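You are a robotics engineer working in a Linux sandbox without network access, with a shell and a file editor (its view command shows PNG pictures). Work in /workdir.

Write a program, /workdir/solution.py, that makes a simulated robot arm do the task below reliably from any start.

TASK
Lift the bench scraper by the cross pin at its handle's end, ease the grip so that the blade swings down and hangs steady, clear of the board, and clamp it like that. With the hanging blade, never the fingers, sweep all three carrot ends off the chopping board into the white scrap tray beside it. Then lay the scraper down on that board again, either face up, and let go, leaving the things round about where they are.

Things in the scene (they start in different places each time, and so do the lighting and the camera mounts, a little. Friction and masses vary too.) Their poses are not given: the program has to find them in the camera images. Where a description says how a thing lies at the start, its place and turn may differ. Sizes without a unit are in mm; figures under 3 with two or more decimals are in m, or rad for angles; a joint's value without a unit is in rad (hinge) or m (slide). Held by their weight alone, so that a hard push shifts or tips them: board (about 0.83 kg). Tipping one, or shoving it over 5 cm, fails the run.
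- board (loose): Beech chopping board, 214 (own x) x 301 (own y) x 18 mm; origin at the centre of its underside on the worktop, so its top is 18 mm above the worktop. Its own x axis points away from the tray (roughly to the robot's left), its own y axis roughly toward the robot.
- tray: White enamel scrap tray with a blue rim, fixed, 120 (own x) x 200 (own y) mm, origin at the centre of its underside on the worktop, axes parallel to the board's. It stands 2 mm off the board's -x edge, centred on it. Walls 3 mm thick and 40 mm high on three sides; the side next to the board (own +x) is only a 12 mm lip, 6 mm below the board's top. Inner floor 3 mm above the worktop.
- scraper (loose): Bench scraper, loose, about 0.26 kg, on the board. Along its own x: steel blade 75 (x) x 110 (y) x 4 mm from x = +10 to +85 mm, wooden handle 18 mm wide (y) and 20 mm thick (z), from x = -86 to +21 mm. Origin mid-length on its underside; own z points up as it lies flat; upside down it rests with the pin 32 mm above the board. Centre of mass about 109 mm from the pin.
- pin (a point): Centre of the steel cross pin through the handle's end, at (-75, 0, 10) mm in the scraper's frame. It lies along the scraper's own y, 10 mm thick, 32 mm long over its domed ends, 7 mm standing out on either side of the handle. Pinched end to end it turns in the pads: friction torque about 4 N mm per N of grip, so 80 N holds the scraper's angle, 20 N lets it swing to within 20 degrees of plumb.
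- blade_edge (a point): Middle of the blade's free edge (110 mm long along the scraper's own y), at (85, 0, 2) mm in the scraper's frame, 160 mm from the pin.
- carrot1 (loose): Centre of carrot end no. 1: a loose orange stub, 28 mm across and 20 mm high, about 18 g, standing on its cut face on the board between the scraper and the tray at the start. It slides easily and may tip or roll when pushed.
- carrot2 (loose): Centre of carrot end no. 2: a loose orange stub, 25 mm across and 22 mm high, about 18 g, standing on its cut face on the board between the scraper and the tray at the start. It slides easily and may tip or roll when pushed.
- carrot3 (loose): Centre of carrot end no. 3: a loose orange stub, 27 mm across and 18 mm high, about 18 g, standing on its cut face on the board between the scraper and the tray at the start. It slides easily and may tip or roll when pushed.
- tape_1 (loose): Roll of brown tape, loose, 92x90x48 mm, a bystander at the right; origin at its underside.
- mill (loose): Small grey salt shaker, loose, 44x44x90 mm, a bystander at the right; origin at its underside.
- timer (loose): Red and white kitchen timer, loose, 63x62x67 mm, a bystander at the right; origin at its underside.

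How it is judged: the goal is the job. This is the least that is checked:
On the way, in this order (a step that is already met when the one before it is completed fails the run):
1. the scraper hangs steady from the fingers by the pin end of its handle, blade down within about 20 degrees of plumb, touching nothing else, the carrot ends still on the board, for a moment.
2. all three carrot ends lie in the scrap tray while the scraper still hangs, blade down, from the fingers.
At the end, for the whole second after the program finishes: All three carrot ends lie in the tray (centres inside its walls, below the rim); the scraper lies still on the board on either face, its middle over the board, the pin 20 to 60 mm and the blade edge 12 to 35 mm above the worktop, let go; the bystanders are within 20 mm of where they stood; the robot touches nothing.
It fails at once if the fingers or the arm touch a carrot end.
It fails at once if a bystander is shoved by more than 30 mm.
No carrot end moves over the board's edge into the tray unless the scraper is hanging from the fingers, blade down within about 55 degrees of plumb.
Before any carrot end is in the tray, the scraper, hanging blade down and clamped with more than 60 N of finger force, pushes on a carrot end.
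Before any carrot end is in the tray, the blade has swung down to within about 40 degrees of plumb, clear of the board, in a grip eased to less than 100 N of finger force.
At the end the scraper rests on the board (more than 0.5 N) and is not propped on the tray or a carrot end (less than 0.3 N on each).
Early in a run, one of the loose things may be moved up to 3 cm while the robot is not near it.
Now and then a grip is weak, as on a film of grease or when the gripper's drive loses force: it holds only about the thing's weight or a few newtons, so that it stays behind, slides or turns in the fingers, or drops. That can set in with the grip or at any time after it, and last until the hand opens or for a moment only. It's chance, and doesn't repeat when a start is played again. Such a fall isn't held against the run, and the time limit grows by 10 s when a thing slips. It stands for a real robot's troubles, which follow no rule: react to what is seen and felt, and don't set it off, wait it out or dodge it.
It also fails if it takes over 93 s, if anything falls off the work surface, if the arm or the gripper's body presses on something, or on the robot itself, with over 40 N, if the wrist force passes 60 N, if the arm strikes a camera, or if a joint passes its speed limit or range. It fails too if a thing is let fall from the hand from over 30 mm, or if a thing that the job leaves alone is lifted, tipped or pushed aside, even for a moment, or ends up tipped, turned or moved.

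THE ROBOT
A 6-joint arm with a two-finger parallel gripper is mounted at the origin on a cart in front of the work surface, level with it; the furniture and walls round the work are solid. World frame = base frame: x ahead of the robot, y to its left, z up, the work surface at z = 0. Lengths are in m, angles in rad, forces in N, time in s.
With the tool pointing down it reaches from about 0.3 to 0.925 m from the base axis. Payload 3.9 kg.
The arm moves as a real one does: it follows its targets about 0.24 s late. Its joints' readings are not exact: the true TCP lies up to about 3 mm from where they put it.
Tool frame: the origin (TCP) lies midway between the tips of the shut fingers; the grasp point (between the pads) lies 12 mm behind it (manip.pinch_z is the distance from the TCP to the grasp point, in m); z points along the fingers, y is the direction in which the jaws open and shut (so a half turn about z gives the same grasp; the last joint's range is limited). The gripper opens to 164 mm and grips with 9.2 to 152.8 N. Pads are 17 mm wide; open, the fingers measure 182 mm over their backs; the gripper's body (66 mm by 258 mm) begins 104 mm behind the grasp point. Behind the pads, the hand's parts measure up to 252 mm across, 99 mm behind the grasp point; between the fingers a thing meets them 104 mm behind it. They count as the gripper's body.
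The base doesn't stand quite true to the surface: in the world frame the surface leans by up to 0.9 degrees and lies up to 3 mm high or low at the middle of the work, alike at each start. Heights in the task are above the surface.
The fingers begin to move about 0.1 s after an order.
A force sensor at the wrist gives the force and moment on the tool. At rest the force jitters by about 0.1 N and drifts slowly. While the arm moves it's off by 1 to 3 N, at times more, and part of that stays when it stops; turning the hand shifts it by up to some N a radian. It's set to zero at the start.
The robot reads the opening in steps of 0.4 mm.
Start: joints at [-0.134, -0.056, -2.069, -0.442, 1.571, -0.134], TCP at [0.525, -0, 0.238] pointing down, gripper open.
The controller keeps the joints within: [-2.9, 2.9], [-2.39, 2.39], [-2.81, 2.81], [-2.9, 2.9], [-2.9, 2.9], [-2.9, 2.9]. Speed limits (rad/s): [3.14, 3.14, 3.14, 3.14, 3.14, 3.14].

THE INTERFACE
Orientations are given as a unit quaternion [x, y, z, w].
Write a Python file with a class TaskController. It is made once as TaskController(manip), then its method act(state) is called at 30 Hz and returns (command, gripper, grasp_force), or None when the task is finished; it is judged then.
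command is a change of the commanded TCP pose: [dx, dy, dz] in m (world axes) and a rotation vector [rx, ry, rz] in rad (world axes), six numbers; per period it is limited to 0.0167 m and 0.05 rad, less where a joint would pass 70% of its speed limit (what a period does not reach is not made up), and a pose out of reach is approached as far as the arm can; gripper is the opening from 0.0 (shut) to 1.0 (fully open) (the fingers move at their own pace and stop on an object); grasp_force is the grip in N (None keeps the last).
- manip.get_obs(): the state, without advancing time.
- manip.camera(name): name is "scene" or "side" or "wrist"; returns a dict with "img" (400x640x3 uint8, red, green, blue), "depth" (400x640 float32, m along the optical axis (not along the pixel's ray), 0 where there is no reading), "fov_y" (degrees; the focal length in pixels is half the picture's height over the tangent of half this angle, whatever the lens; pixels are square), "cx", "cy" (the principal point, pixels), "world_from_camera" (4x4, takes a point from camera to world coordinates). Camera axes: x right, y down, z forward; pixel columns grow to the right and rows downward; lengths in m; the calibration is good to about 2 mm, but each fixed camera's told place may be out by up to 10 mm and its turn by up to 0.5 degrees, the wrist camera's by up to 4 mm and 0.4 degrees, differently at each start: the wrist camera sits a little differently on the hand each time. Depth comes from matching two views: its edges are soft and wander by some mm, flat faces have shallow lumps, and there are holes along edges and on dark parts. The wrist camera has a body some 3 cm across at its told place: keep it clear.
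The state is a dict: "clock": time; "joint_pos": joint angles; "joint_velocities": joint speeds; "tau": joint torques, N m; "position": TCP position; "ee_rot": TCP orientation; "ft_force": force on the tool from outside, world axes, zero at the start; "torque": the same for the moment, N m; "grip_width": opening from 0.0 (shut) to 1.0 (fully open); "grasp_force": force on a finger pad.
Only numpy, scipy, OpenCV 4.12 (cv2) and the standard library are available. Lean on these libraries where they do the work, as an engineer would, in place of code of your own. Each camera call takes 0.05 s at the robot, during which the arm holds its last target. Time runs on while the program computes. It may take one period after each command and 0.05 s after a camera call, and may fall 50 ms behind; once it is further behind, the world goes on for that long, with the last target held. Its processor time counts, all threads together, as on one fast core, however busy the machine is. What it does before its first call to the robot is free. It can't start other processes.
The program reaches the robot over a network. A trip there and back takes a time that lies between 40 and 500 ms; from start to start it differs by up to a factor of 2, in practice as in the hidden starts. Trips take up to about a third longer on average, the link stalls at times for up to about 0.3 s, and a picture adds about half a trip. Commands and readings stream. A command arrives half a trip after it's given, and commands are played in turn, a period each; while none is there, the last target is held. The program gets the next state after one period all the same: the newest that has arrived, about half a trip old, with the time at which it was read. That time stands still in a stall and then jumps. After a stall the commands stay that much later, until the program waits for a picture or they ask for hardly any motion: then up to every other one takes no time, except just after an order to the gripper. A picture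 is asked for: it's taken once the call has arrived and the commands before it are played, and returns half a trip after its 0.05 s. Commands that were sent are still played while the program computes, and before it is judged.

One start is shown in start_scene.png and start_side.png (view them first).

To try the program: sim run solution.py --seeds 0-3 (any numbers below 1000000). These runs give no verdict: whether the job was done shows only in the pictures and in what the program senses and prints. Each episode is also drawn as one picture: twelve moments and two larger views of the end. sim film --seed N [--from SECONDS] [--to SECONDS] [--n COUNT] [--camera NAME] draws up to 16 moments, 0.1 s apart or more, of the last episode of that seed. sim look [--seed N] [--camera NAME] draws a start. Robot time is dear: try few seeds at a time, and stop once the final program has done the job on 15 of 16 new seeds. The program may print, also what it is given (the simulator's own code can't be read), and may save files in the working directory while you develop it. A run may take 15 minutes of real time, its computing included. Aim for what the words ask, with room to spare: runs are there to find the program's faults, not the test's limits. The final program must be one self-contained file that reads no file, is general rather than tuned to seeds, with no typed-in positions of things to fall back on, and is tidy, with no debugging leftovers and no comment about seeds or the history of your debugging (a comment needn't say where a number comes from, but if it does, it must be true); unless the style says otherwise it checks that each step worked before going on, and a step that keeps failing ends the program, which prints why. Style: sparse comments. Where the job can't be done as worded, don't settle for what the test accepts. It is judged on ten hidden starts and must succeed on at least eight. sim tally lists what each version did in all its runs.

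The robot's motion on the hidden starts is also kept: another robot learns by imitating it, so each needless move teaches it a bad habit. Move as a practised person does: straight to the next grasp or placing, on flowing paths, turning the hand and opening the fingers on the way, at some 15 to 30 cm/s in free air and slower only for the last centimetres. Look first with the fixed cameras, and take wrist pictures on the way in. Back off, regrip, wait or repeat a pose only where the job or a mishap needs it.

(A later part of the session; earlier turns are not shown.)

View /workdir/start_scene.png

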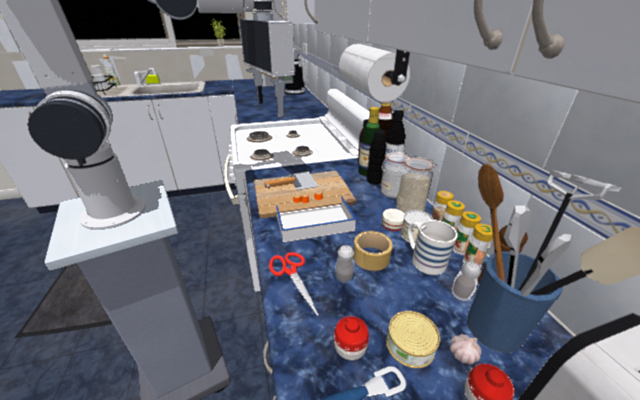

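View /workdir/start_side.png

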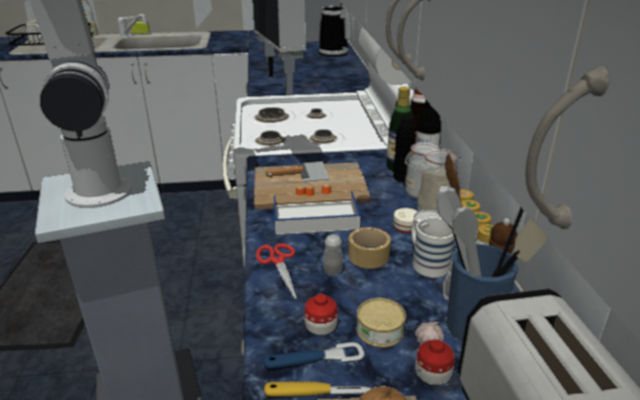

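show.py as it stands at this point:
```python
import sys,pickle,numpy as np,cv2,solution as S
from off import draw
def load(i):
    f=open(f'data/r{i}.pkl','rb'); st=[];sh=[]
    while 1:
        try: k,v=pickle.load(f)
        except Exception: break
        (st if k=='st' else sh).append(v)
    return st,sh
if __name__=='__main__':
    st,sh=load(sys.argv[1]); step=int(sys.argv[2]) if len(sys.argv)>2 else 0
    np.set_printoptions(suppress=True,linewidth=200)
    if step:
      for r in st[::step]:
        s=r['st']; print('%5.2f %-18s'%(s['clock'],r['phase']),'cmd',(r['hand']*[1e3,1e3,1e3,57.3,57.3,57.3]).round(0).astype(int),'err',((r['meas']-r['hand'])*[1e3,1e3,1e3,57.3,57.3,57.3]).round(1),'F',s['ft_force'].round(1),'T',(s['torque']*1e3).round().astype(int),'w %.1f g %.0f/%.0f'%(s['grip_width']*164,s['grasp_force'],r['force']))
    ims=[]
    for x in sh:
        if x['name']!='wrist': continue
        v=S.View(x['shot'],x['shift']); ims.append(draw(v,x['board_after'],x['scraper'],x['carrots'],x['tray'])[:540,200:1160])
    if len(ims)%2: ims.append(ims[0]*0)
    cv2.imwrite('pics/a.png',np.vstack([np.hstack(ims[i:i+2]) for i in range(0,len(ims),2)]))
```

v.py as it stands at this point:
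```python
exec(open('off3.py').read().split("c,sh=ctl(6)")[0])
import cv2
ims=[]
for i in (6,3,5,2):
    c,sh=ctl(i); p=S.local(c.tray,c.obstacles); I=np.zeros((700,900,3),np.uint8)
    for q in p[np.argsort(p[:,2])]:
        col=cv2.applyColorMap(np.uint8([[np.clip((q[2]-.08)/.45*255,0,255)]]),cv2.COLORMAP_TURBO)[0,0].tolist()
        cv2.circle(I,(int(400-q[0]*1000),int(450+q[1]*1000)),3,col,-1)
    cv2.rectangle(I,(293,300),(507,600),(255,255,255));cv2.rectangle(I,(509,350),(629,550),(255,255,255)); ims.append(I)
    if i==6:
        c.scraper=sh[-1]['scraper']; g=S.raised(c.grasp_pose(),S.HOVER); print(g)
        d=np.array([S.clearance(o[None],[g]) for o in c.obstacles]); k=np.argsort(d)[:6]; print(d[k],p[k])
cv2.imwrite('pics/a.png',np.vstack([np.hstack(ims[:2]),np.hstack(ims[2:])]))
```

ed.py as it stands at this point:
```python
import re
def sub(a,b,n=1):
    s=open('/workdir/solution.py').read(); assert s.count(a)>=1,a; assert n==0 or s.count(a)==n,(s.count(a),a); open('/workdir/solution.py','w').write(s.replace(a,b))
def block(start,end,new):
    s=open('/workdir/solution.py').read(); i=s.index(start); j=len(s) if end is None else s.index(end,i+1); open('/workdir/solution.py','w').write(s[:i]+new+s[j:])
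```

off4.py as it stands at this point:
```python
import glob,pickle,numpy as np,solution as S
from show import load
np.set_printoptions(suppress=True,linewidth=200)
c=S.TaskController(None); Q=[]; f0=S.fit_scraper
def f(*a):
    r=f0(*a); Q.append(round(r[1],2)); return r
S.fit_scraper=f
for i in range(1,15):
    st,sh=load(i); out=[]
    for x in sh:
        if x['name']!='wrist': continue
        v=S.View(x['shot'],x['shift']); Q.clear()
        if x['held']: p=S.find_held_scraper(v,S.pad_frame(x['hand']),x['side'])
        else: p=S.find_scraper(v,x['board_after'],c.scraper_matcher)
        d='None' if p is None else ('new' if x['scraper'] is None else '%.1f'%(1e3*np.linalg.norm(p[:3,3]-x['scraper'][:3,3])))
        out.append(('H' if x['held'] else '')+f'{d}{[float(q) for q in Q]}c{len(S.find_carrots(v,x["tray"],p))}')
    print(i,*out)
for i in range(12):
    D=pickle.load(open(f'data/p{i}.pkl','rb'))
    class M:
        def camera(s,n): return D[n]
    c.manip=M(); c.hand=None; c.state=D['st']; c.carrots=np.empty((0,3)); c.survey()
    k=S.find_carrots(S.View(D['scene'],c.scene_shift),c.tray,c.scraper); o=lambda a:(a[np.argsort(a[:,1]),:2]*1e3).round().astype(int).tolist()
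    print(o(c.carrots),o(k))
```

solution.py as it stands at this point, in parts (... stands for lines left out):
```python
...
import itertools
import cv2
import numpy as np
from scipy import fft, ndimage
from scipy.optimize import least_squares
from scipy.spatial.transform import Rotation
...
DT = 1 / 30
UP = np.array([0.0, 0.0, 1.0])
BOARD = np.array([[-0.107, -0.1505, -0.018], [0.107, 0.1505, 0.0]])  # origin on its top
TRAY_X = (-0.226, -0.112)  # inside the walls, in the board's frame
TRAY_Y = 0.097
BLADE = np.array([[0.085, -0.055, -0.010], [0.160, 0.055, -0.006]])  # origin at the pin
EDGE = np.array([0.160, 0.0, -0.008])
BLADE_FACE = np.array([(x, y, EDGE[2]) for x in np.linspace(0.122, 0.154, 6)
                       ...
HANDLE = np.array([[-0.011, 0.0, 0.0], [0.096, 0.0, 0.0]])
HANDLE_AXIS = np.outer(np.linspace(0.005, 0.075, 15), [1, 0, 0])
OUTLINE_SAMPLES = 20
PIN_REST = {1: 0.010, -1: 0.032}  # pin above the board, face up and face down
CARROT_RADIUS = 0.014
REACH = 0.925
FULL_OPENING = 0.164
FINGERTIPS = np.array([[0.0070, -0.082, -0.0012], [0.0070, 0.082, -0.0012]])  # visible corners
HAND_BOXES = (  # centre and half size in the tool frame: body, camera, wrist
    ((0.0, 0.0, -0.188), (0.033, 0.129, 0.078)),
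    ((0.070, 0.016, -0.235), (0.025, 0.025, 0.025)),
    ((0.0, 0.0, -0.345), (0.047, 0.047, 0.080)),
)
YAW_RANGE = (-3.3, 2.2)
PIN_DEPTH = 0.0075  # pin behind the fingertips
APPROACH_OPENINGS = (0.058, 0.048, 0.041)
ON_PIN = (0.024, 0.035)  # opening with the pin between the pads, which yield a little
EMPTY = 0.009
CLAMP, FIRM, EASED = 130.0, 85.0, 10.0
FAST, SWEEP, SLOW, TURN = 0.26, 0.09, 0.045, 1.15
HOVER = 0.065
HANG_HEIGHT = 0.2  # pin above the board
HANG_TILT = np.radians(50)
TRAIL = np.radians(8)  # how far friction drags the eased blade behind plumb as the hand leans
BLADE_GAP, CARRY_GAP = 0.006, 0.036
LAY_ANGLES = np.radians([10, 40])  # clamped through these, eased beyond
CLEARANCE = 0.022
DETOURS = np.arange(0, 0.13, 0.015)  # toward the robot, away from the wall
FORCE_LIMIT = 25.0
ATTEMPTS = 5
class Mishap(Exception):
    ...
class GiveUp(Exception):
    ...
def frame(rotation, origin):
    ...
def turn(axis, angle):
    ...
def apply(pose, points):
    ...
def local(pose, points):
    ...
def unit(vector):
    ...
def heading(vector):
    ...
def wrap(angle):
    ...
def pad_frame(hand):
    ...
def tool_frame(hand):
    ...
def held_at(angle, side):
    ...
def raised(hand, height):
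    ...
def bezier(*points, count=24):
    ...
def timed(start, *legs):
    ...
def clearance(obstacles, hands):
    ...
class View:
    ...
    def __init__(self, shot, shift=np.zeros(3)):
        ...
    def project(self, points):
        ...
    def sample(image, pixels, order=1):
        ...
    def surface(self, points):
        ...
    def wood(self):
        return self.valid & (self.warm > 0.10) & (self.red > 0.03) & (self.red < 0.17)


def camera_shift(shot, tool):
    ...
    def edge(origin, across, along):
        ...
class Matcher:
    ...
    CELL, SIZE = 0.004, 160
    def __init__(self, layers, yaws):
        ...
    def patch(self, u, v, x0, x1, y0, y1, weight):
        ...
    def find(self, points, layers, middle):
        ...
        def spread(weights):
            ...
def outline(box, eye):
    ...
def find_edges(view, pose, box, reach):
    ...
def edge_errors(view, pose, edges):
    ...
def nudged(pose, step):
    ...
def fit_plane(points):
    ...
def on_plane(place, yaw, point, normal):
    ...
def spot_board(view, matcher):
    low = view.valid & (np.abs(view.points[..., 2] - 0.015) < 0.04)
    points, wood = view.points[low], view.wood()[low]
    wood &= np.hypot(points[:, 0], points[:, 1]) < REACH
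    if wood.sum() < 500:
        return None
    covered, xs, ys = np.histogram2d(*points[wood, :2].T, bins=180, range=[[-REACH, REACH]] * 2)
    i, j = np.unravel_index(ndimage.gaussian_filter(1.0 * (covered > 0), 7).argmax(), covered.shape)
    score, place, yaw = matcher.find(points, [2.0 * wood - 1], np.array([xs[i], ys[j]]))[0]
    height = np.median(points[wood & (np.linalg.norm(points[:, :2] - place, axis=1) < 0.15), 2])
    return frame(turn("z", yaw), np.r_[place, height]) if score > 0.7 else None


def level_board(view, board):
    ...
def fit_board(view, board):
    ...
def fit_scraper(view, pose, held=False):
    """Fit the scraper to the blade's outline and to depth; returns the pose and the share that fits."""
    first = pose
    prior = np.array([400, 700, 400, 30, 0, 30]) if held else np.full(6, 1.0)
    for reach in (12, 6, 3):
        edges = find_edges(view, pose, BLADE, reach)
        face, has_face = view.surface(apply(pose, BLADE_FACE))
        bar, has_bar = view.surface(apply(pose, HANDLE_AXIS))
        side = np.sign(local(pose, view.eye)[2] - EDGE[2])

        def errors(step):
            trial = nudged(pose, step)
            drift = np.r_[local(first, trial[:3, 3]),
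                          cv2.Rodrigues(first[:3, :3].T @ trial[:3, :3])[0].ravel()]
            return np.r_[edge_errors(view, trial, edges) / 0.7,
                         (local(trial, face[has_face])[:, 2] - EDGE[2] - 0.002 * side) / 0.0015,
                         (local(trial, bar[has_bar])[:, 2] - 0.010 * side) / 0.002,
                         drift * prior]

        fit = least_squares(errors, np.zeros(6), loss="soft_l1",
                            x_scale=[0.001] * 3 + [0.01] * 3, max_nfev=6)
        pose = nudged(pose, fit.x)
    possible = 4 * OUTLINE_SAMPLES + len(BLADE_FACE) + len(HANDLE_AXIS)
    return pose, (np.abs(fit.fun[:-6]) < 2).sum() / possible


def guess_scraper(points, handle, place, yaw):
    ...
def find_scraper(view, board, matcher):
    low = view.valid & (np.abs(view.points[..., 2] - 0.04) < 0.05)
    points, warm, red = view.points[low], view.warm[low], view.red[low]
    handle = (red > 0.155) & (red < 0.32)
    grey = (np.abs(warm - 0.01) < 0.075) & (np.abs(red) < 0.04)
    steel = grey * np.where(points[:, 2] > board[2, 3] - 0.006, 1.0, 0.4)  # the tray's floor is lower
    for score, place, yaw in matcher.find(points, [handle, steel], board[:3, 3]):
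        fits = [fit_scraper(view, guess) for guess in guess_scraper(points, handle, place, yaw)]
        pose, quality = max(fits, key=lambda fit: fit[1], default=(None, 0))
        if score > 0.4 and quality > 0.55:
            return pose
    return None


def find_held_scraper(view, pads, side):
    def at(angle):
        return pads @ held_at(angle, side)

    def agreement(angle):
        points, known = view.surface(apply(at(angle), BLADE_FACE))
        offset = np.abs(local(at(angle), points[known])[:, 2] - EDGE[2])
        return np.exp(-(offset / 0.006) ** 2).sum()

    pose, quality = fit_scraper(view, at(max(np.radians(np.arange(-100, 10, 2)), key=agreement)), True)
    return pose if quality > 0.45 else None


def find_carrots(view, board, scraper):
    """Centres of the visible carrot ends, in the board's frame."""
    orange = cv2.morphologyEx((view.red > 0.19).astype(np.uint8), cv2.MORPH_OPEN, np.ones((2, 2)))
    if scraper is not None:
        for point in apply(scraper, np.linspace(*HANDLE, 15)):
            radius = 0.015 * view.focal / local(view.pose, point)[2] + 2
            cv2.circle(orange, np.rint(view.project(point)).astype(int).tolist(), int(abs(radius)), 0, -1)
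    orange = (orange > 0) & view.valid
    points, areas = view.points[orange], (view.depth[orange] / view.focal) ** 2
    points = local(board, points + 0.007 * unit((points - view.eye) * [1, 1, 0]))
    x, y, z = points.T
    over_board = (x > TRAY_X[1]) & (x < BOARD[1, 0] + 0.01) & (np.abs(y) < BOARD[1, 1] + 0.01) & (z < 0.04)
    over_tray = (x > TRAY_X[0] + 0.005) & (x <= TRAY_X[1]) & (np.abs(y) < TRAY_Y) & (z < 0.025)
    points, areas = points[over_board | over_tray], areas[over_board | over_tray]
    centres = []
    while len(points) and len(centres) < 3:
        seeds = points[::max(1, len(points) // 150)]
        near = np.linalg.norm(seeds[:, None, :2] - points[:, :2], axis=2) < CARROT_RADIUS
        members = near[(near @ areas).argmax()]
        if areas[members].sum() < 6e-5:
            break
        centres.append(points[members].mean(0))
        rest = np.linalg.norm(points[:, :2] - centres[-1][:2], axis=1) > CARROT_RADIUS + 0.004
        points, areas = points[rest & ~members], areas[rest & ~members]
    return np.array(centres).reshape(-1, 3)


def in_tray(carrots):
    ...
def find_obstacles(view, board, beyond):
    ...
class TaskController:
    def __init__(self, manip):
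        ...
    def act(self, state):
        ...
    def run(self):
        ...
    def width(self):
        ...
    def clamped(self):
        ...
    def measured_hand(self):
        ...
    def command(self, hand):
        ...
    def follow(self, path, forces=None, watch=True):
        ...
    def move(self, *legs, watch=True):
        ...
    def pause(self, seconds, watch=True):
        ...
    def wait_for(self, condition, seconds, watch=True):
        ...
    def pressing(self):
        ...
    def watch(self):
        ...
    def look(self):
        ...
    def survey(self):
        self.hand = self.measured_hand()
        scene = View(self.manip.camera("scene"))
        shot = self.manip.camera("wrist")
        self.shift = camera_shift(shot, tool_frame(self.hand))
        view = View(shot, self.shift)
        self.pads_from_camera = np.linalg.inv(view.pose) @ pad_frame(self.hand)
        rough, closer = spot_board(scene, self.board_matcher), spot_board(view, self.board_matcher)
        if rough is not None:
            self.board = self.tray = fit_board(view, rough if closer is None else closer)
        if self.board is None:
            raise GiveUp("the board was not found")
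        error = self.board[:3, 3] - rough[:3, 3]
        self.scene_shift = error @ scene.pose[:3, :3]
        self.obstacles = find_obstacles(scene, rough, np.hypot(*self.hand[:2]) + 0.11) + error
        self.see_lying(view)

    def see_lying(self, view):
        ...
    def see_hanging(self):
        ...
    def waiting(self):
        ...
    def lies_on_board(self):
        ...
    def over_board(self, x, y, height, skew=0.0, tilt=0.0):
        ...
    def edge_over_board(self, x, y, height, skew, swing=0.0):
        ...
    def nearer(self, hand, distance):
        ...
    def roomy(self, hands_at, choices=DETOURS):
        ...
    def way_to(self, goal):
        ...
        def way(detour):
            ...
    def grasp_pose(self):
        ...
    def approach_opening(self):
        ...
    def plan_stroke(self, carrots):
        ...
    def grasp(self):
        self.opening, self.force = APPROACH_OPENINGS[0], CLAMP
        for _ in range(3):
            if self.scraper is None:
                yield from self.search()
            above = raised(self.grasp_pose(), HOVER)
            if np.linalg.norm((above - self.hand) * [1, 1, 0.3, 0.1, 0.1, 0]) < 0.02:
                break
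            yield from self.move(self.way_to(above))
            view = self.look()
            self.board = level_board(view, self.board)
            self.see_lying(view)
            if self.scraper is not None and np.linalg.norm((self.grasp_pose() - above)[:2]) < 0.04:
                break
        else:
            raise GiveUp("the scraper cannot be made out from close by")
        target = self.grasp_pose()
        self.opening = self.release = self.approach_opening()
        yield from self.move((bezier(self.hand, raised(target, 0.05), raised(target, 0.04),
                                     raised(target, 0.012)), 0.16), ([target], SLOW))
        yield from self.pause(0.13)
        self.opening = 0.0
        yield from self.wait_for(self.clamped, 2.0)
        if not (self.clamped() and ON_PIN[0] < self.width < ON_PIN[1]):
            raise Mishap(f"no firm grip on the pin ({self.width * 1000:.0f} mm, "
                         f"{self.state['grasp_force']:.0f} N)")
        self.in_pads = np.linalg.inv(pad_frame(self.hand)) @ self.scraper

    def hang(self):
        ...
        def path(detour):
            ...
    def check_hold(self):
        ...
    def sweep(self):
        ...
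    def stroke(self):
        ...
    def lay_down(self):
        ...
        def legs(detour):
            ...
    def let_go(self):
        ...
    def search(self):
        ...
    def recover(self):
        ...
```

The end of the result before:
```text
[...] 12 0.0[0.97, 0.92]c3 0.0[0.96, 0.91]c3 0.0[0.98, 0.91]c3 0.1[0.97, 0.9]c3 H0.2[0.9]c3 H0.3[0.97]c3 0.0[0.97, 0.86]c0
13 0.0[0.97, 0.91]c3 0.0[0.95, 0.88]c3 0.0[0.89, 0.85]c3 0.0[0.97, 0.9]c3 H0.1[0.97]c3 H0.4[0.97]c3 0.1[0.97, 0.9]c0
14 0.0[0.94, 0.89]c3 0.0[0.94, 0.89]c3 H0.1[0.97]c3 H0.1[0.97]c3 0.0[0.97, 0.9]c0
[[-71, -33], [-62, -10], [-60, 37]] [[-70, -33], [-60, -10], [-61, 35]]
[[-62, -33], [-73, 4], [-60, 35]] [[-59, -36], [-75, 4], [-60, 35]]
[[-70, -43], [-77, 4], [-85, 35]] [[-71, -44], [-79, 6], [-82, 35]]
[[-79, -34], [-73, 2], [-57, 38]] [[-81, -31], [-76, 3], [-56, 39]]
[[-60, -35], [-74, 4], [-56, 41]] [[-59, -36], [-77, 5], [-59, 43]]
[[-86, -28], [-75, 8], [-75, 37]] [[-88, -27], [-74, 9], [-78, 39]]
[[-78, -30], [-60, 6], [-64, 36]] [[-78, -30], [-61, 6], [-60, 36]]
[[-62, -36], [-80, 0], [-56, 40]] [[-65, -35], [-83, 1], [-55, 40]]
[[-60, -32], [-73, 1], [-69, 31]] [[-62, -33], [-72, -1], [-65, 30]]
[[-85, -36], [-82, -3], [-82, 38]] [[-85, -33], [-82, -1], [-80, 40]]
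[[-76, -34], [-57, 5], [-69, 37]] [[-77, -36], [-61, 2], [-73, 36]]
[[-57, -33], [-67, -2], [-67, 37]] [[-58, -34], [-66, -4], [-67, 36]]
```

```bash
cd /workdir; cat > v.py <<'E'
import numpy as np,solution as S
from show import load
np.set_printoptions(suppress=True,linewidth=200,precision=2)
for i in (0,2,3,4,5,10,11,12,13,14):
    st,sh=load(i); last=None
    for k,x in enumerate(sh):
        if x['name']!='wrist': continue
        p=x['scraper'] if x['scraper'] is not None else last; last=p
        if i!=10 and k>4: continue
        v=S.View(x['shot'],x['shift']); px=v.project(S.apply(p,S.HANDLE_AXIS)); pb=v.project(S.apply(p,S.BLADE_FACE))
        b=S.local(x['tray'],v.points); w=v.valid&(np.abs(b)<[.1,.14,.002]).all(-1)&(v.warm>.08)
        cm=np.zeros_like(w)
        for c in x['carrots']: cm|=np.linalg.norm(b-c,axis=-1)<.018
        print(i,k,'H' if x['held'] else ' ','handle red',np.percentile(v.sample(v.red,px),[20,50,90]),'warm %.2f'%np.median(v.sample(v.warm,px)),'wood red',np.percentile(v.red[w],[5,50,95,99.5]),'warm',np.percentile(v.warm[w],[5,50,95]),'blade w %.2f r %.2f'%(np.median(v.sample(v.warm,pb)),np.median(v.sample(v.red,pb))),'carrot',np.percentile(v.red[cm&(v.red>.15)],[30,70]) if (cm&(v.red>.15)).any() else None)
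E
python3 v.py
```

```text
0 1   handle red [0.19 0.2  0.21] warm 0.34 wood red [0.06 0.1  0.11 0.12] warm [0.13 0.21 0.24] blade w 0.02 r 0.00 carrot [0.25 0.28]
0 2   handle red [0.21 0.21 0.22] warm 0.37 wood red [0.06 0.1  0.12 0.13] warm [0.14 0.21 0.25] blade w 0.01 r 0.00 carrot [0.26 0.29]
0 3 H handle red [0.15 0.16 0.17] warm 0.26 wood red [0.07 0.11 0.12 0.14] warm [0.16 0.23 0.25] blade w 0.03 r 0.01 carrot [0.42 0.47]
0 4 H handle red [0.19 0.19 0.21] warm 0.33 wood red [0.06 0.09 0.11 0.12] warm [0.14 0.21 0.24] blade w 0.04 r 0.01 carrot [0.31 0.34]
2 1   handle red [0.19 0.2  0.2 ] warm 0.38 wood red [0.05 0.08 0.1  0.14] warm [0.13 0.2  0.24] blade w 0.00 r 0.00 carrot [0.47 0.51]
2 2   handle red [0.18 0.2  0.21] warm 0.37 wood red [0.05 0.09 0.11 0.13] warm [0.13 0.21 0.25] blade w -0.00 r -0.00 carrot [0.48 0.51]
2 3 H handle red [0.19 0.19 0.2 ] warm 0.36 wood red [0.04 0.09 0.12 0.39] warm [0.13 0.21 0.25] blade w 0.01 r 0.02 carrot [0.49 0.51]
2 4 H handle red [0.19 0.2  0.2 ] warm 0.36 wood red [0.02 0.04 0.11 0.12] warm [0.09 0.15 0.24] blade w 0.01 r 0.02 carrot [0.46 0.49]
3 1   handle red [0.14 0.15 0.17] warm 0.32 wood red [0.04 0.07 0.09 0.11] warm [0.1  0.18 0.22] blade w -0.00 r 0.00 carrot [0.48 0.51]
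3 2   handle red [0.14 0.16 0.17] warm 0.33 wood red [0.04 0.07 0.09 0.11] warm [0.11 0.18 0.22] blade w -0.00 r -0.00 carrot [0.49 0.51]
3 3 H handle red [0.17 0.17 0.18] warm 0.33 wood red [0.04 0.08 0.1  0.12] warm [0.12 0.19 0.22] blade w -0.01 r 0.00 carrot [0.49 0.5 ]
3 4 H handle red [0.17 0.18 0.19] warm 0.34 wood red [0.04 0.08 0.1  0.11] warm [0.11 0.19 0.23] blade w -0.01 r 0.00 carrot [0.37 0.48]
4 1   handle red [0.18 0.19 0.19] warm 0.32 wood red [0.04 0.08 0.09 0.12] warm [0.11 0.18 0.21] blade w -0.01 r 0.00 carrot [0.31 0.34]
4 2   handle red [0.18 0.18 0.19] warm 0.33 wood red [0.04 0.08 0.1  0.11] warm [0.11 0.19 0.22] blade w -0.01 r 0.00 carrot [0.32 0.34]
4 3 H handle red [0.13 0.13 0.15] warm 0.22 wood red [0.05 0.09 0.11 0.23] warm [0.13 0.2  0.23] blade w -0.00 r 0.01 carrot [0.47 0.5 ]
4 4 H handle red [0.16 0.17 0.17] warm 0.29 wood red [0.04 0.08 0.1  0.11] warm [0.11 0.19 0.22] blade w -0.00 r 0.01 carrot [0.32 0.38]
5 1   handle red [0.19 0.21 0.21] warm 0.36 wood red [0.05 0.08 0.1  0.12] warm [0.12 0.19 0.23] blade w 0.00 r -0.00 carrot [0.47 0.51]
5 2   handle red [0.19 0.21 0.21] warm 0.36 wood red [0.05 0.09 0.11 0.21] warm [0.12 0.2  0.23] blade w 0.00 r -0.00 carrot [0.48 0.51]
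5 3 H handle red [0.06 0.08 0.1 ] warm 0.19 wood red [0.05 0.09 0.11 0.34] warm [0.12 0.2  0.24] blade w 0.13 r 0.06 carrot [0.5  0.52]
5 4   handle red [0.07 0.08 0.1 ] warm 0.19 wood red [0.05 0.09 0.11 0.35] warm [0.12 0.2  0.24] blade w 0.13 r 0.05 carrot [0.5  0.52]
10 1   handle red [0.16 0.17 0.18] warm 0.32 wood red [0.04 0.08 0.09 0.11] warm [0.11 0.18 0.21] blade w -0.01 r -0.01 carrot [0.22 0.28]
10 2   handle red [0.16 0.17 0.18] warm 0.33 wood red [0.04 0.08 0.1  0.11] warm [0.11 0.19 0.22] blade w -0.01 r -0.01 carrot [0.26 0.31]
10 3 H handle red [0.07 0.07 0.07] warm 0.12 wood red [0.06 0.09 0.11 0.15] warm [0.14 0.2  0.24] blade w 0.01 r 0.00 carrot [0.36 0.39]
10 4   handle red [-0. -0. -0.] warm -0.00 wood red [0.04 0.08 0.1  0.1 ] warm [0.11 0.18 0.21] blade w 0.12 r 0.05 carrot None
10 5   handle red [0.15 0.15 0.17] warm 0.28 wood red [0.04 0.07 0.09 0.1 ] warm [0.11 0.18 0.21] blade w -0.00 r -0.01 carrot None
10 6   handle red [0.13 0.14 0.15] warm 0.24 wood red [0.06 0.08 0.09 0.1 ] warm [0.15 0.19 0.22] blade w -0.01 r -0.01 carrot None
10 7   handle red [0.14 0.14 0.16] warm 0.26 wood red [0.04 0.07 0.09 0.1 ] warm [0.11 0.18 0.21] blade w -0.00 r -0.01 carrot None
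10 8   handle red [0.13 0.14 0.15] warm 0.24 wood red [0.06 0.08 0.09 0.1 ] warm [0.15 0.19 0.22] blade w -0.01 r -0.01 carrot None
10 9   handle red [0.14 0.15 0.16] warm 0.26 wood red [0.04 0.07 0.09 0.1 ] warm [0.11 0.18 0.21] blade w -0.00 r -0.01 carrot None
10 10   handle red [0.13 0.14 0.15] warm 0.25 wood red [0.06 0.08 0.1  0.1 ] warm [0.15 0.19 0.22] blade w -0.01 r -0.01 carrot None
11 1   handle red [0.2  0.22 0.23] warm 0.39 wood red [0.06 0.1  0.13 0.15] warm [0.15 0.23 0.26] blade w -0.01 r -0.00 carrot [0.34 0.53]
11 2   handle red [0.21 0.23 0.23] warm 0.39 wood red [0.06 0.1  0.13 0.15] warm [0.15 0.23 0.27] blade w -0.01 r -0.00 carrot [0.49 0.54]
11 3 H handle red [0.22 0.22 0.23] warm 0.39 wood red [0.08 0.12 0.14 0.35] warm [0.18 0.25 0.28] blade w 0.02 r 0.01 carrot [0.52 0.54]
11 4   handle red [0.   0.22 0.23] warm 0.38 wood red [0.07 0.11 0.13 0.14] warm [0.16 0.23 0.27] blade w 0.02 r 0.01 carrot None
12 1   handle red [0.2  0.21 0.21] warm 0.37 wood red [0.05 0.09 0.11 0.12] warm [0.14 0.21 0.25] blade w -0.00 r -0.00 carrot [0.32 0.51]
12 2   handle red [0.2  0.21 0.22] warm 0.37 wood red [0.05 0.1  0.11 0.13] warm [0.14 0.22 0.25] blade w -0.00 r -0.00 carrot [0.33 0.51]
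12 3   handle red [0.21 0.21 0.22] warm 0.37 wood red [0.05 0.1  0.11 0.13] warm [0.14 0.22 0.25] blade w -0.00 r -0.00 carrot [0.22 0.5 ]
12 4   handle red [0.2  0.21 0.22] warm 0.38 wood red [0.05 0.1  0.11 0.13] warm [0.14 0.22 0.25] blade w -0.00 r -0.00 carrot [0.31 0.51]
13 1   handle red [0.19 0.19 0.2 ] warm 0.36 wood red [0.05 0.09 0.11 0.13] warm [0.12 0.2  0.23] blade w -0.00 r -0.00 carrot [0.43 0.51]
13 2   handle red [0.19 0.2  0.2 ] warm 0.36 wood red [0.05 0.09 0.11 0.17] warm [0.12 0.2  0.24] blade w -0.00 r -0.00 carrot [0.3  0.51]
13 3   handle red [0.14 0.18 0.18] warm 0.34 wood red [0.05 0.08 0.11 0.48] warm [0.11 0.19 0.22] blade w -0.00 r -0.00 carrot [0.47 0.48]
13 4   handle red [0.16 0.18 0.19] warm 0.35 wood red [0.04 0.07 0.11 0.41] warm [0.11 0.17 0.23] blade w -0.00 r -0.00 carrot [0.43 0.49]
14 1   handle red [0.19 0.19 0.2 ] warm 0.35 wood red [0.04 0.07 0.09 0.11] warm [0.1  0.18 0.21] blade w -0.00 r -0.00 carrot [0.46 0.5 ]
14 2   handle red [0.19 0.19 0.2 ] warm 0.35 wood red [0.04 0.08 0.1  0.11] warm [0.1  0.18 0.22] blade w -0.00 r -0.00 carrot [0.47 0.5 ]
14 3 H handle red [0.18 0.19 0.19] warm 0.33 wood red [0.05 0.08 0.1  0.16] warm [0.12 0.19 0.22] blade w -0.02 r -0.03 carrot [0.48 0.5 ]
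14 4 H handle red [0.17 0.18 0.19] warm 0.32 wood red [0.02 0.03 0.09 0.1 ] warm [0.09 0.13 0.2 ] blade w -0.02 r -0.02 carrot [0.41 0.46]
```

```bash
cd /workdir; cat > e7.py <<'E'
from ed import *
sub("""    handle = (red > 0.155) & (red < 0.32)
""","""    on_board = (np.abs(local(board, points) + 0.011 * UP) < BOARD[1] + [0.01, 0.01, 0.02]).all(1)
    handle = (red > 0.065) & (red < 0.32) & ~on_board
""")
sub("(self.warm > 0.10) & (self.red > 0.03) & (self.red < 0.17)","(self.warm > 0.075) & (self.red > 0.02) & (self.red < 0.19)")
sub("""    orange = cv2.morphologyEx((view.red > 0.19).astype(np.uint8), cv2.MORPH_OPEN, np.ones((2, 2)))
""","""    wood = view.red[view.wood()]
    orange = view.red > 0.09 + (np.median(wood) if wood.size > 2000 else 0.09)
    orange = cv2.morphologyEx(orange.astype(np.uint8), cv2.MORPH_OPEN, np.ones((2, 2)))
""")
E
python3 e7.py; python3 off4.py | cut -c1-220; cat > off5.py <<'E'
import pickle,numpy as np,solution as S
c=S.TaskController(None)
for name,fn in dict(base=lambda a:a,haze=lambda a:a*.85+35,cool=lambda a:a*[.93,1,1.07],warm=lambda a:a*[1.07,1,.92],dark=lambda a:a*.5,bright=lambda a:a*1.3).items():
    out=[]
    for i in range(12):
        D=pickle.load(open(f'data/p{i}.pkl','rb'))
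        class M:
            def camera(s,n): return dict(D[n],img=np.clip(fn(D[n]['img'].astype(float)),0,255).astype(np.uint8))
        c.manip=M(); c.hand=c.board=None; c.state=D['st']; c.carrots=np.empty((0,3))
        try: c.survey()
        except S.GiveUp: out.append('NOBOARD'); continue
        r=(c.board[:3,3],None if c.scraper is None else c.scraper[:3,3])
        if name=='base': globals().setdefault('B',{})[i]=r
        out.append('%.0f/%s/%d'%(1e3*np.linalg.norm(r[0]-B[i][0]),'NONE' if r[1] is None else '%.0f'%(1e3*np.linalg.norm(r[1]-B[i][1])),len(c.carrots)))
    print(name,*out)
E
python3 off5.py
```

```text
1 0.0[0.98, 0.94]c3 0.0[0.97, 0.9]c3 H0.0[0.95]c3 H0.1[0.97]c3 0.0[0.9, 0.71]c2
2 0.2[0.97, 0.91]c3 0.0[0.97, 0.9]c3 H0.0[0.97]c3 H0.1[0.97]c3 0.1[0.97, 0.88]c0
3 0.1[0.98, 0.94]c3 0.0[0.96, 0.91]c3 H0.1[0.96]c3 H0.1[0.97]c3 0.1[0.97, 0.89]c0
4 0.1[0.92, 0.89]c3 0.0[0.95, 0.88]c3 H0.1[0.97]c3 H0.2[0.98]c3 0.1[0.97, 0.88]c0
5 0.0[0.98, 0.94]c3 0.0[0.97, 0.91]c3 HNone[0.08]c3 None[]c3 0.1[0.91, 0.99]c3 0.0[0.86, 0.98]c3 H0.1[0.88]c3 H0.3[0.9]c2
6 0.0[0.97, 0.91]c3 0.0[0.97, 0.91]c3 H0.1[0.89]c3 0.1[0.75, 0.84]c0
7 0.0[0.98, 0.94]c3 0.0[0.96, 0.91]c3 H0.1[0.95]c3 H0.0[0.95]c3 0.0[0.97, 0.86]c2 H0.1[0.95]c3 H0.1[0.97]c3 0.1[0.97, 0.85]c0
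8 0.2[0.97, 0.91]c3 0.0[0.97, 0.92]c3 H0.1[0.97]c3 H0.2[0.95]c3 0.0[0.97, 0.9]c2
9 0.1[0.92, 0.89]c3 0.1[0.95, 0.89]c3 H0.1[0.97]c3 H0.1[0.95]c3 0.0[0.97, 0.86]c2
10 0.0[0.91, 0.87]c3 0.0[0.94, 0.89]c3 H0.1[0.89]c3 new[0.78, 0.82]c1 0.0[0.71, 0.75]c0 new[0.75, 0.79]c0 0.1[0.68, 0.75]c0 new[0.72, 0.79]c0 0.1[0.68, 0.75]c0 new[0.71, 0.79]c0
11 0.0[0.97, 0.91]c3 0.0[0.97, 0.92]c3 H0.1[0.91]c3 0.1[0.71, 0.77]c0 0.1[0.69, 0.7]c0 H0.1[0.88]c3 H0.4[0.9]c3 0.1[0.86, 0.99]c0
12 0.0[0.97, 0.92]c3 0.0[0.96, 0.91]c3 0.0[0.98, 0.91]c3 0.0[0.97, 0.9]c3 H0.2[0.9]c3 H0.3[0.97]c3 0.0[0.97, 0.86]c0
13 0.1[0.96, 0.9]c3 0.0[0.95, 0.88]c3 0.1[0.89, 0.85]c3 0.1[0.97, 0.9]c3 H0.1[0.97]c3 H0.4[0.97]c3 0.1[0.97, 0.9]c0
14 0.3[0.94, 0.9]c3 0.0[0.94, 0.89]c3 H0.1[0.97]c3 H0.1[0.97]c3 0.0[0.97, 0.9]c0
[[-71, -34], [-63, -12], [-60, 37]] [[-73, -31], [-63, -6], [-63, 37]]
[[-62, -33], [-73, 4], [-60, 35]] [[-59, -32], [-76, 7], [-61, 37]]
[[-70, -42], [-77, 4], [-85, 35]] [[-71, -41], [-78, 14], [-83, 38]]
[[-79, -34], [-74, 2], [-57, 38]] [[-81, -30], [-75, 5], [-56, 39]]
[[-60, -35], [-74, 4], [-56, 43]] [[-60, -35], [-77, 4], [-59, 42]]
[[-86, -28], [-75, 8], [-75, 37]] [[-87, -27], [-74, 8], [-77, 38]]
[[-78, -30], [-61, 7], [-64, 36]] [[-78, -29], [-62, 4], [-60, 31]]
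[[-61, -37], [-80, 0], [-56, 40]] [[-64, -37], [-82, -2], [-54, 38]]
[[-60, -32], [-74, 1], [-70, 31]] [[-61, -31], [-72, -1], [-65, 30]]
[[-85, -36], [-82, -3], [-82, 38]] [[-85, -33], [-82, -1], [-80, 39]]
[[-77, -34], [-57, 3], [-69, 37]] [[-77, -35], [-62, 2], [-71, 38]]
[[-57, -33], [-67, -2], [-67, 37]] [[-58, -34], [-65, -6], [-68, 37]]
base 0/0/3 0/0/3 0/0/3 0/0/3 0/0/3 0/0/3 0/0/3 0/0/3 0/0/3 0/0/3 0/0/3 0/0/3
haze 0/0/3 0/0/3 0/0/3 0/1/3 0/0/3 0/0/3 0/0/3 0/0/3 0/0/3 0/0/3 0/0/3 0/0/3
cool 0/0/3 0/0/3 0/0/3 0/0/3 0/0/3 0/0/3 0/0/3 0/0/3 0/0/3 0/0/3 0/0/3 0/0/3
warm 0/0/3 0/0/3 0/0/3 0/0/3 0/0/3 0/0/3 0/0/3 0/0/3 0/0/3 0/0/3 0/0/3 0/0/3
dark 0/0/3 0/0/3 0/0/3 0/0/3 0/0/3 0/0/3 0/0/3 0/0/3 0/0/3 0/0/3 0/0/3 0/0/3
bright 0/1/3 0/0/3 0/0/3 0/0/3 NOBOARD NOBOARD NOBOARD NOBOARD 0/0/3 NOBOARD NOBOARD 0/0/3
numpy/_core/fromnumeric.py:3860: RuntimeWarning: Mean of empty slice.
  return _methods._mean(a, axis=axis, dtype=dtype,
numpy/_core/_methods.py:144: RuntimeWarning: invalid value encountered in divide
  ret = ret.dtype.type(ret / rcount)
```

```bash
cd /workdir; cat > e8.py <<'E'
from ed import *
sub("(self.red > 0.02) & (self.red < 0.19)","(self.red > -0.005) & (self.red < 0.19)")
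sub("""    height = np.median(points[wood & (np.linalg.norm(points[:, :2] - place, axis=1) < 0.15), 2])
    return frame(turn("z", yaw), np.r_[place, height]) if score > 0.7 else None
""","""    if score < 0.7:
        return None
    height = np.median(points[wood & (np.linalg.norm(points[:, :2] - place, axis=1) < 0.15), 2])
    return frame(turn("z", yaw), np.r_[place, height])
""")
block("        rough, closer = spot_board","        self.see_lying(view)",'''        rough, closer = spot_board(scene, self.board_matcher), spot_board(view, self.board_matcher)
        guess = rough if closer is None else closer
        self.board = self.tray = None if guess is None else fit_board(view, guess)
        if self.board is None:
            raise GiveUp("the board was not found")
        error = np.zeros(3) if rough is None else np.clip((self.board - rough)[:3, 3], -0.015, 0.015)
        self.scene_shift = error @ scene.pose[:3, :3]
        self.obstacles = find_obstacles(scene, self.board, np.hypot(*self.hand[:2]) + 0.11) + error
''')
sub("""    return pose, (np.abs(fit.fun[:-6]) < 2).sum() / possible""","""    return pose, np.exp(-fit.fun[:-6] ** 2 / 3).sum() / possible""")
sub("returns the pose and the share that fits","returns the pose and a 0..1 quality")
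sub("quality > 0.55","quality > 0.5")
sub("quality > 0.45","quality > 0.4")
E
python3 e8.py; python3 off4.py | cut -c1-220 | head -14;  python3 off5.py; python3 - <<'E'
import pickle,numpy as np,solution as S
c=S.TaskController(None); a=np.radians(-14)
for i in range(12):
    D=pickle.load(open(f'data/p{i}.pkl','rb'))
    class M:
        def camera(s,n): return D[n]
    c.manip=M(); c.hand=None; c.state=D['st']; c.survey(); p=c.obstacles[(c.obstacles[:,2]>.35)&(c.obstacles[:,2]<.42)]
    s=p[:,0]*np.cos(a)+p[:,1]*np.sin(a); r=p[s<.8]; print(i,np.sort(s)[5].round(3),(c.scene_shift@D['scene']['world_from_camera'][:3,:3].T*1e3).round())
E
```

```text
1 0.0[0.93, 0.8]c3 0.0[0.89, 0.74]c3 H0.0[0.85]c3 H0.1[0.85]c3 0.0[0.78, 0.6]c2
2 0.2[0.91, 0.78]c3 0.0[0.91, 0.76]c3 H0.0[0.9]c3 H0.1[0.89]c3 0.1[0.92, 0.74]c0
3 0.1[0.93, 0.8]c3 0.0[0.92, 0.76]c3 H0.1[0.91]c3 H0.1[0.92]c3 0.1[0.91, 0.72]c0
4 0.1[0.85, 0.75]c3 0.0[0.89, 0.71]c3 H0.1[0.89]c3 H0.2[0.9]c3 0.1[0.9, 0.71]c0
5 0.0[0.93, 0.8]c3 0.0[0.9, 0.74]c3 HNone[0.07]c3 None[]c3 0.1[0.78, 0.93]c3 0.0[0.68, 0.91]c3 H0.1[0.79]c3 H0.3[0.78]c2
6 0.0[0.92, 0.81]c3 0.0[0.93, 0.76]c3 H0.1[0.85]c3 0.1[0.68, 0.73]c0
7 0.0[0.93, 0.8]c3 0.0[0.89, 0.75]c3 H0.1[0.85]c3 H0.0[0.85]c3 0.0[0.85, 0.7]c2 H0.1[0.83]c3 H0.1[0.89]c3 0.1[0.87, 0.72]c0
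8 0.2[0.91, 0.78]c3 0.0[0.92, 0.74]c3 H0.1[0.89]c3 H0.2[0.88]c3 0.0[0.92, 0.73]c2
9 0.1[0.85, 0.75]c3 0.1[0.89, 0.74]c3 H0.1[0.91]c3 H0.1[0.87]c3 0.0[0.9, 0.71]c2
10 0.0[0.86, 0.72]c3 0.0[0.89, 0.76]c3 H0.1[0.85]c3 new[0.72, 0.77]c1 0.0[0.59, 0.71]c0 new[0.62, 0.75]c0 0.1[0.58, 0.71]c0 new[0.6, 0.75]c0 0.1[0.58, 0.71]c0 new[0.59, 0.76]c0
11 0.0[0.92, 0.81]c3 0.0[0.93, 0.78]c3 H0.1[0.86]c3 0.1[0.64, 0.67]c0 0.1[0.56, 0.66]c0 H0.1[0.84]c3 H0.4[0.83]c3 0.1[0.7, 0.92]c0
12 0.0[0.94, 0.79]c3 0.0[0.91, 0.77]c3 0.0[0.93, 0.8]c3 0.0[0.91, 0.75]c3 H0.2[0.85]c3 H0.3[0.9]c3 0.0[0.9, 0.72]c0
13 0.1[0.91, 0.76]c3 0.0[0.9, 0.76]c3 0.1[0.83, 0.76]c3 0.1[0.93, 0.75]c3 H0.1[0.93]c3 H0.4[0.84]c3 0.1[0.92, 0.74]c0
14 0.3[0.86, 0.74]c3 0.0[0.88, 0.76]c3 H0.1[0.89]c3 H0.1[0.86]c3 0.0[0.92, 0.76]c0
base 0/0/3 0/0/3 0/0/3 0/0/3 0/0/3 0/0/3 0/0/3 0/0/3 0/0/3 0/0/3 0/0/3 0/0/3
haze 0/0/3 0/0/3 0/0/3 0/1/3 0/0/3 0/0/3 0/0/3 0/0/3 0/0/3 0/0/3 0/0/3 0/0/3
cool 0/0/3 0/0/3 0/0/3 0/0/3 0/0/3 0/0/3 0/0/3 0/0/3 0/0/3 0/0/3 0/0/3 0/0/3
warm 0/0/3 0/0/3 0/0/3 0/0/3 0/0/3 0/0/3 0/0/3 0/0/3 0/0/3 0/0/3 0/0/3 0/0/3
dark 0/0/3 0/0/3 0/0/3 0/0/3 0/0/3 0/0/3 0/0/3 0/0/3 0/0/3 0/0/3 0/0/3 0/0/3
bright 0/1/3 0/0/3 0/0/3 0/0/3 0/0/3 0/0/3 0/0/3 0/0/3 0/0/3 0/0/3 0/0/3 0/0/3
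0 0.705 [  1.   6. -12.]
1 0.703 [-1. -3.  7.]
2 0.699 [-5.  3.  0.]
3 0.702 [ 3. -3.  0.]
4 0.705 [ 8.  3. -4.]
5 0.705 [-3. -1.  2.]
6 0.702 [-2. -1. -7.]
7 0.704 [3. 3. 2.]
8 0.703 [-2.  2. -9.]
9 0.698 [-11.   4.  -1.]
10 0.705 [ 6. -4. -7.]
11 0.706 [9. 2. 3.]
```

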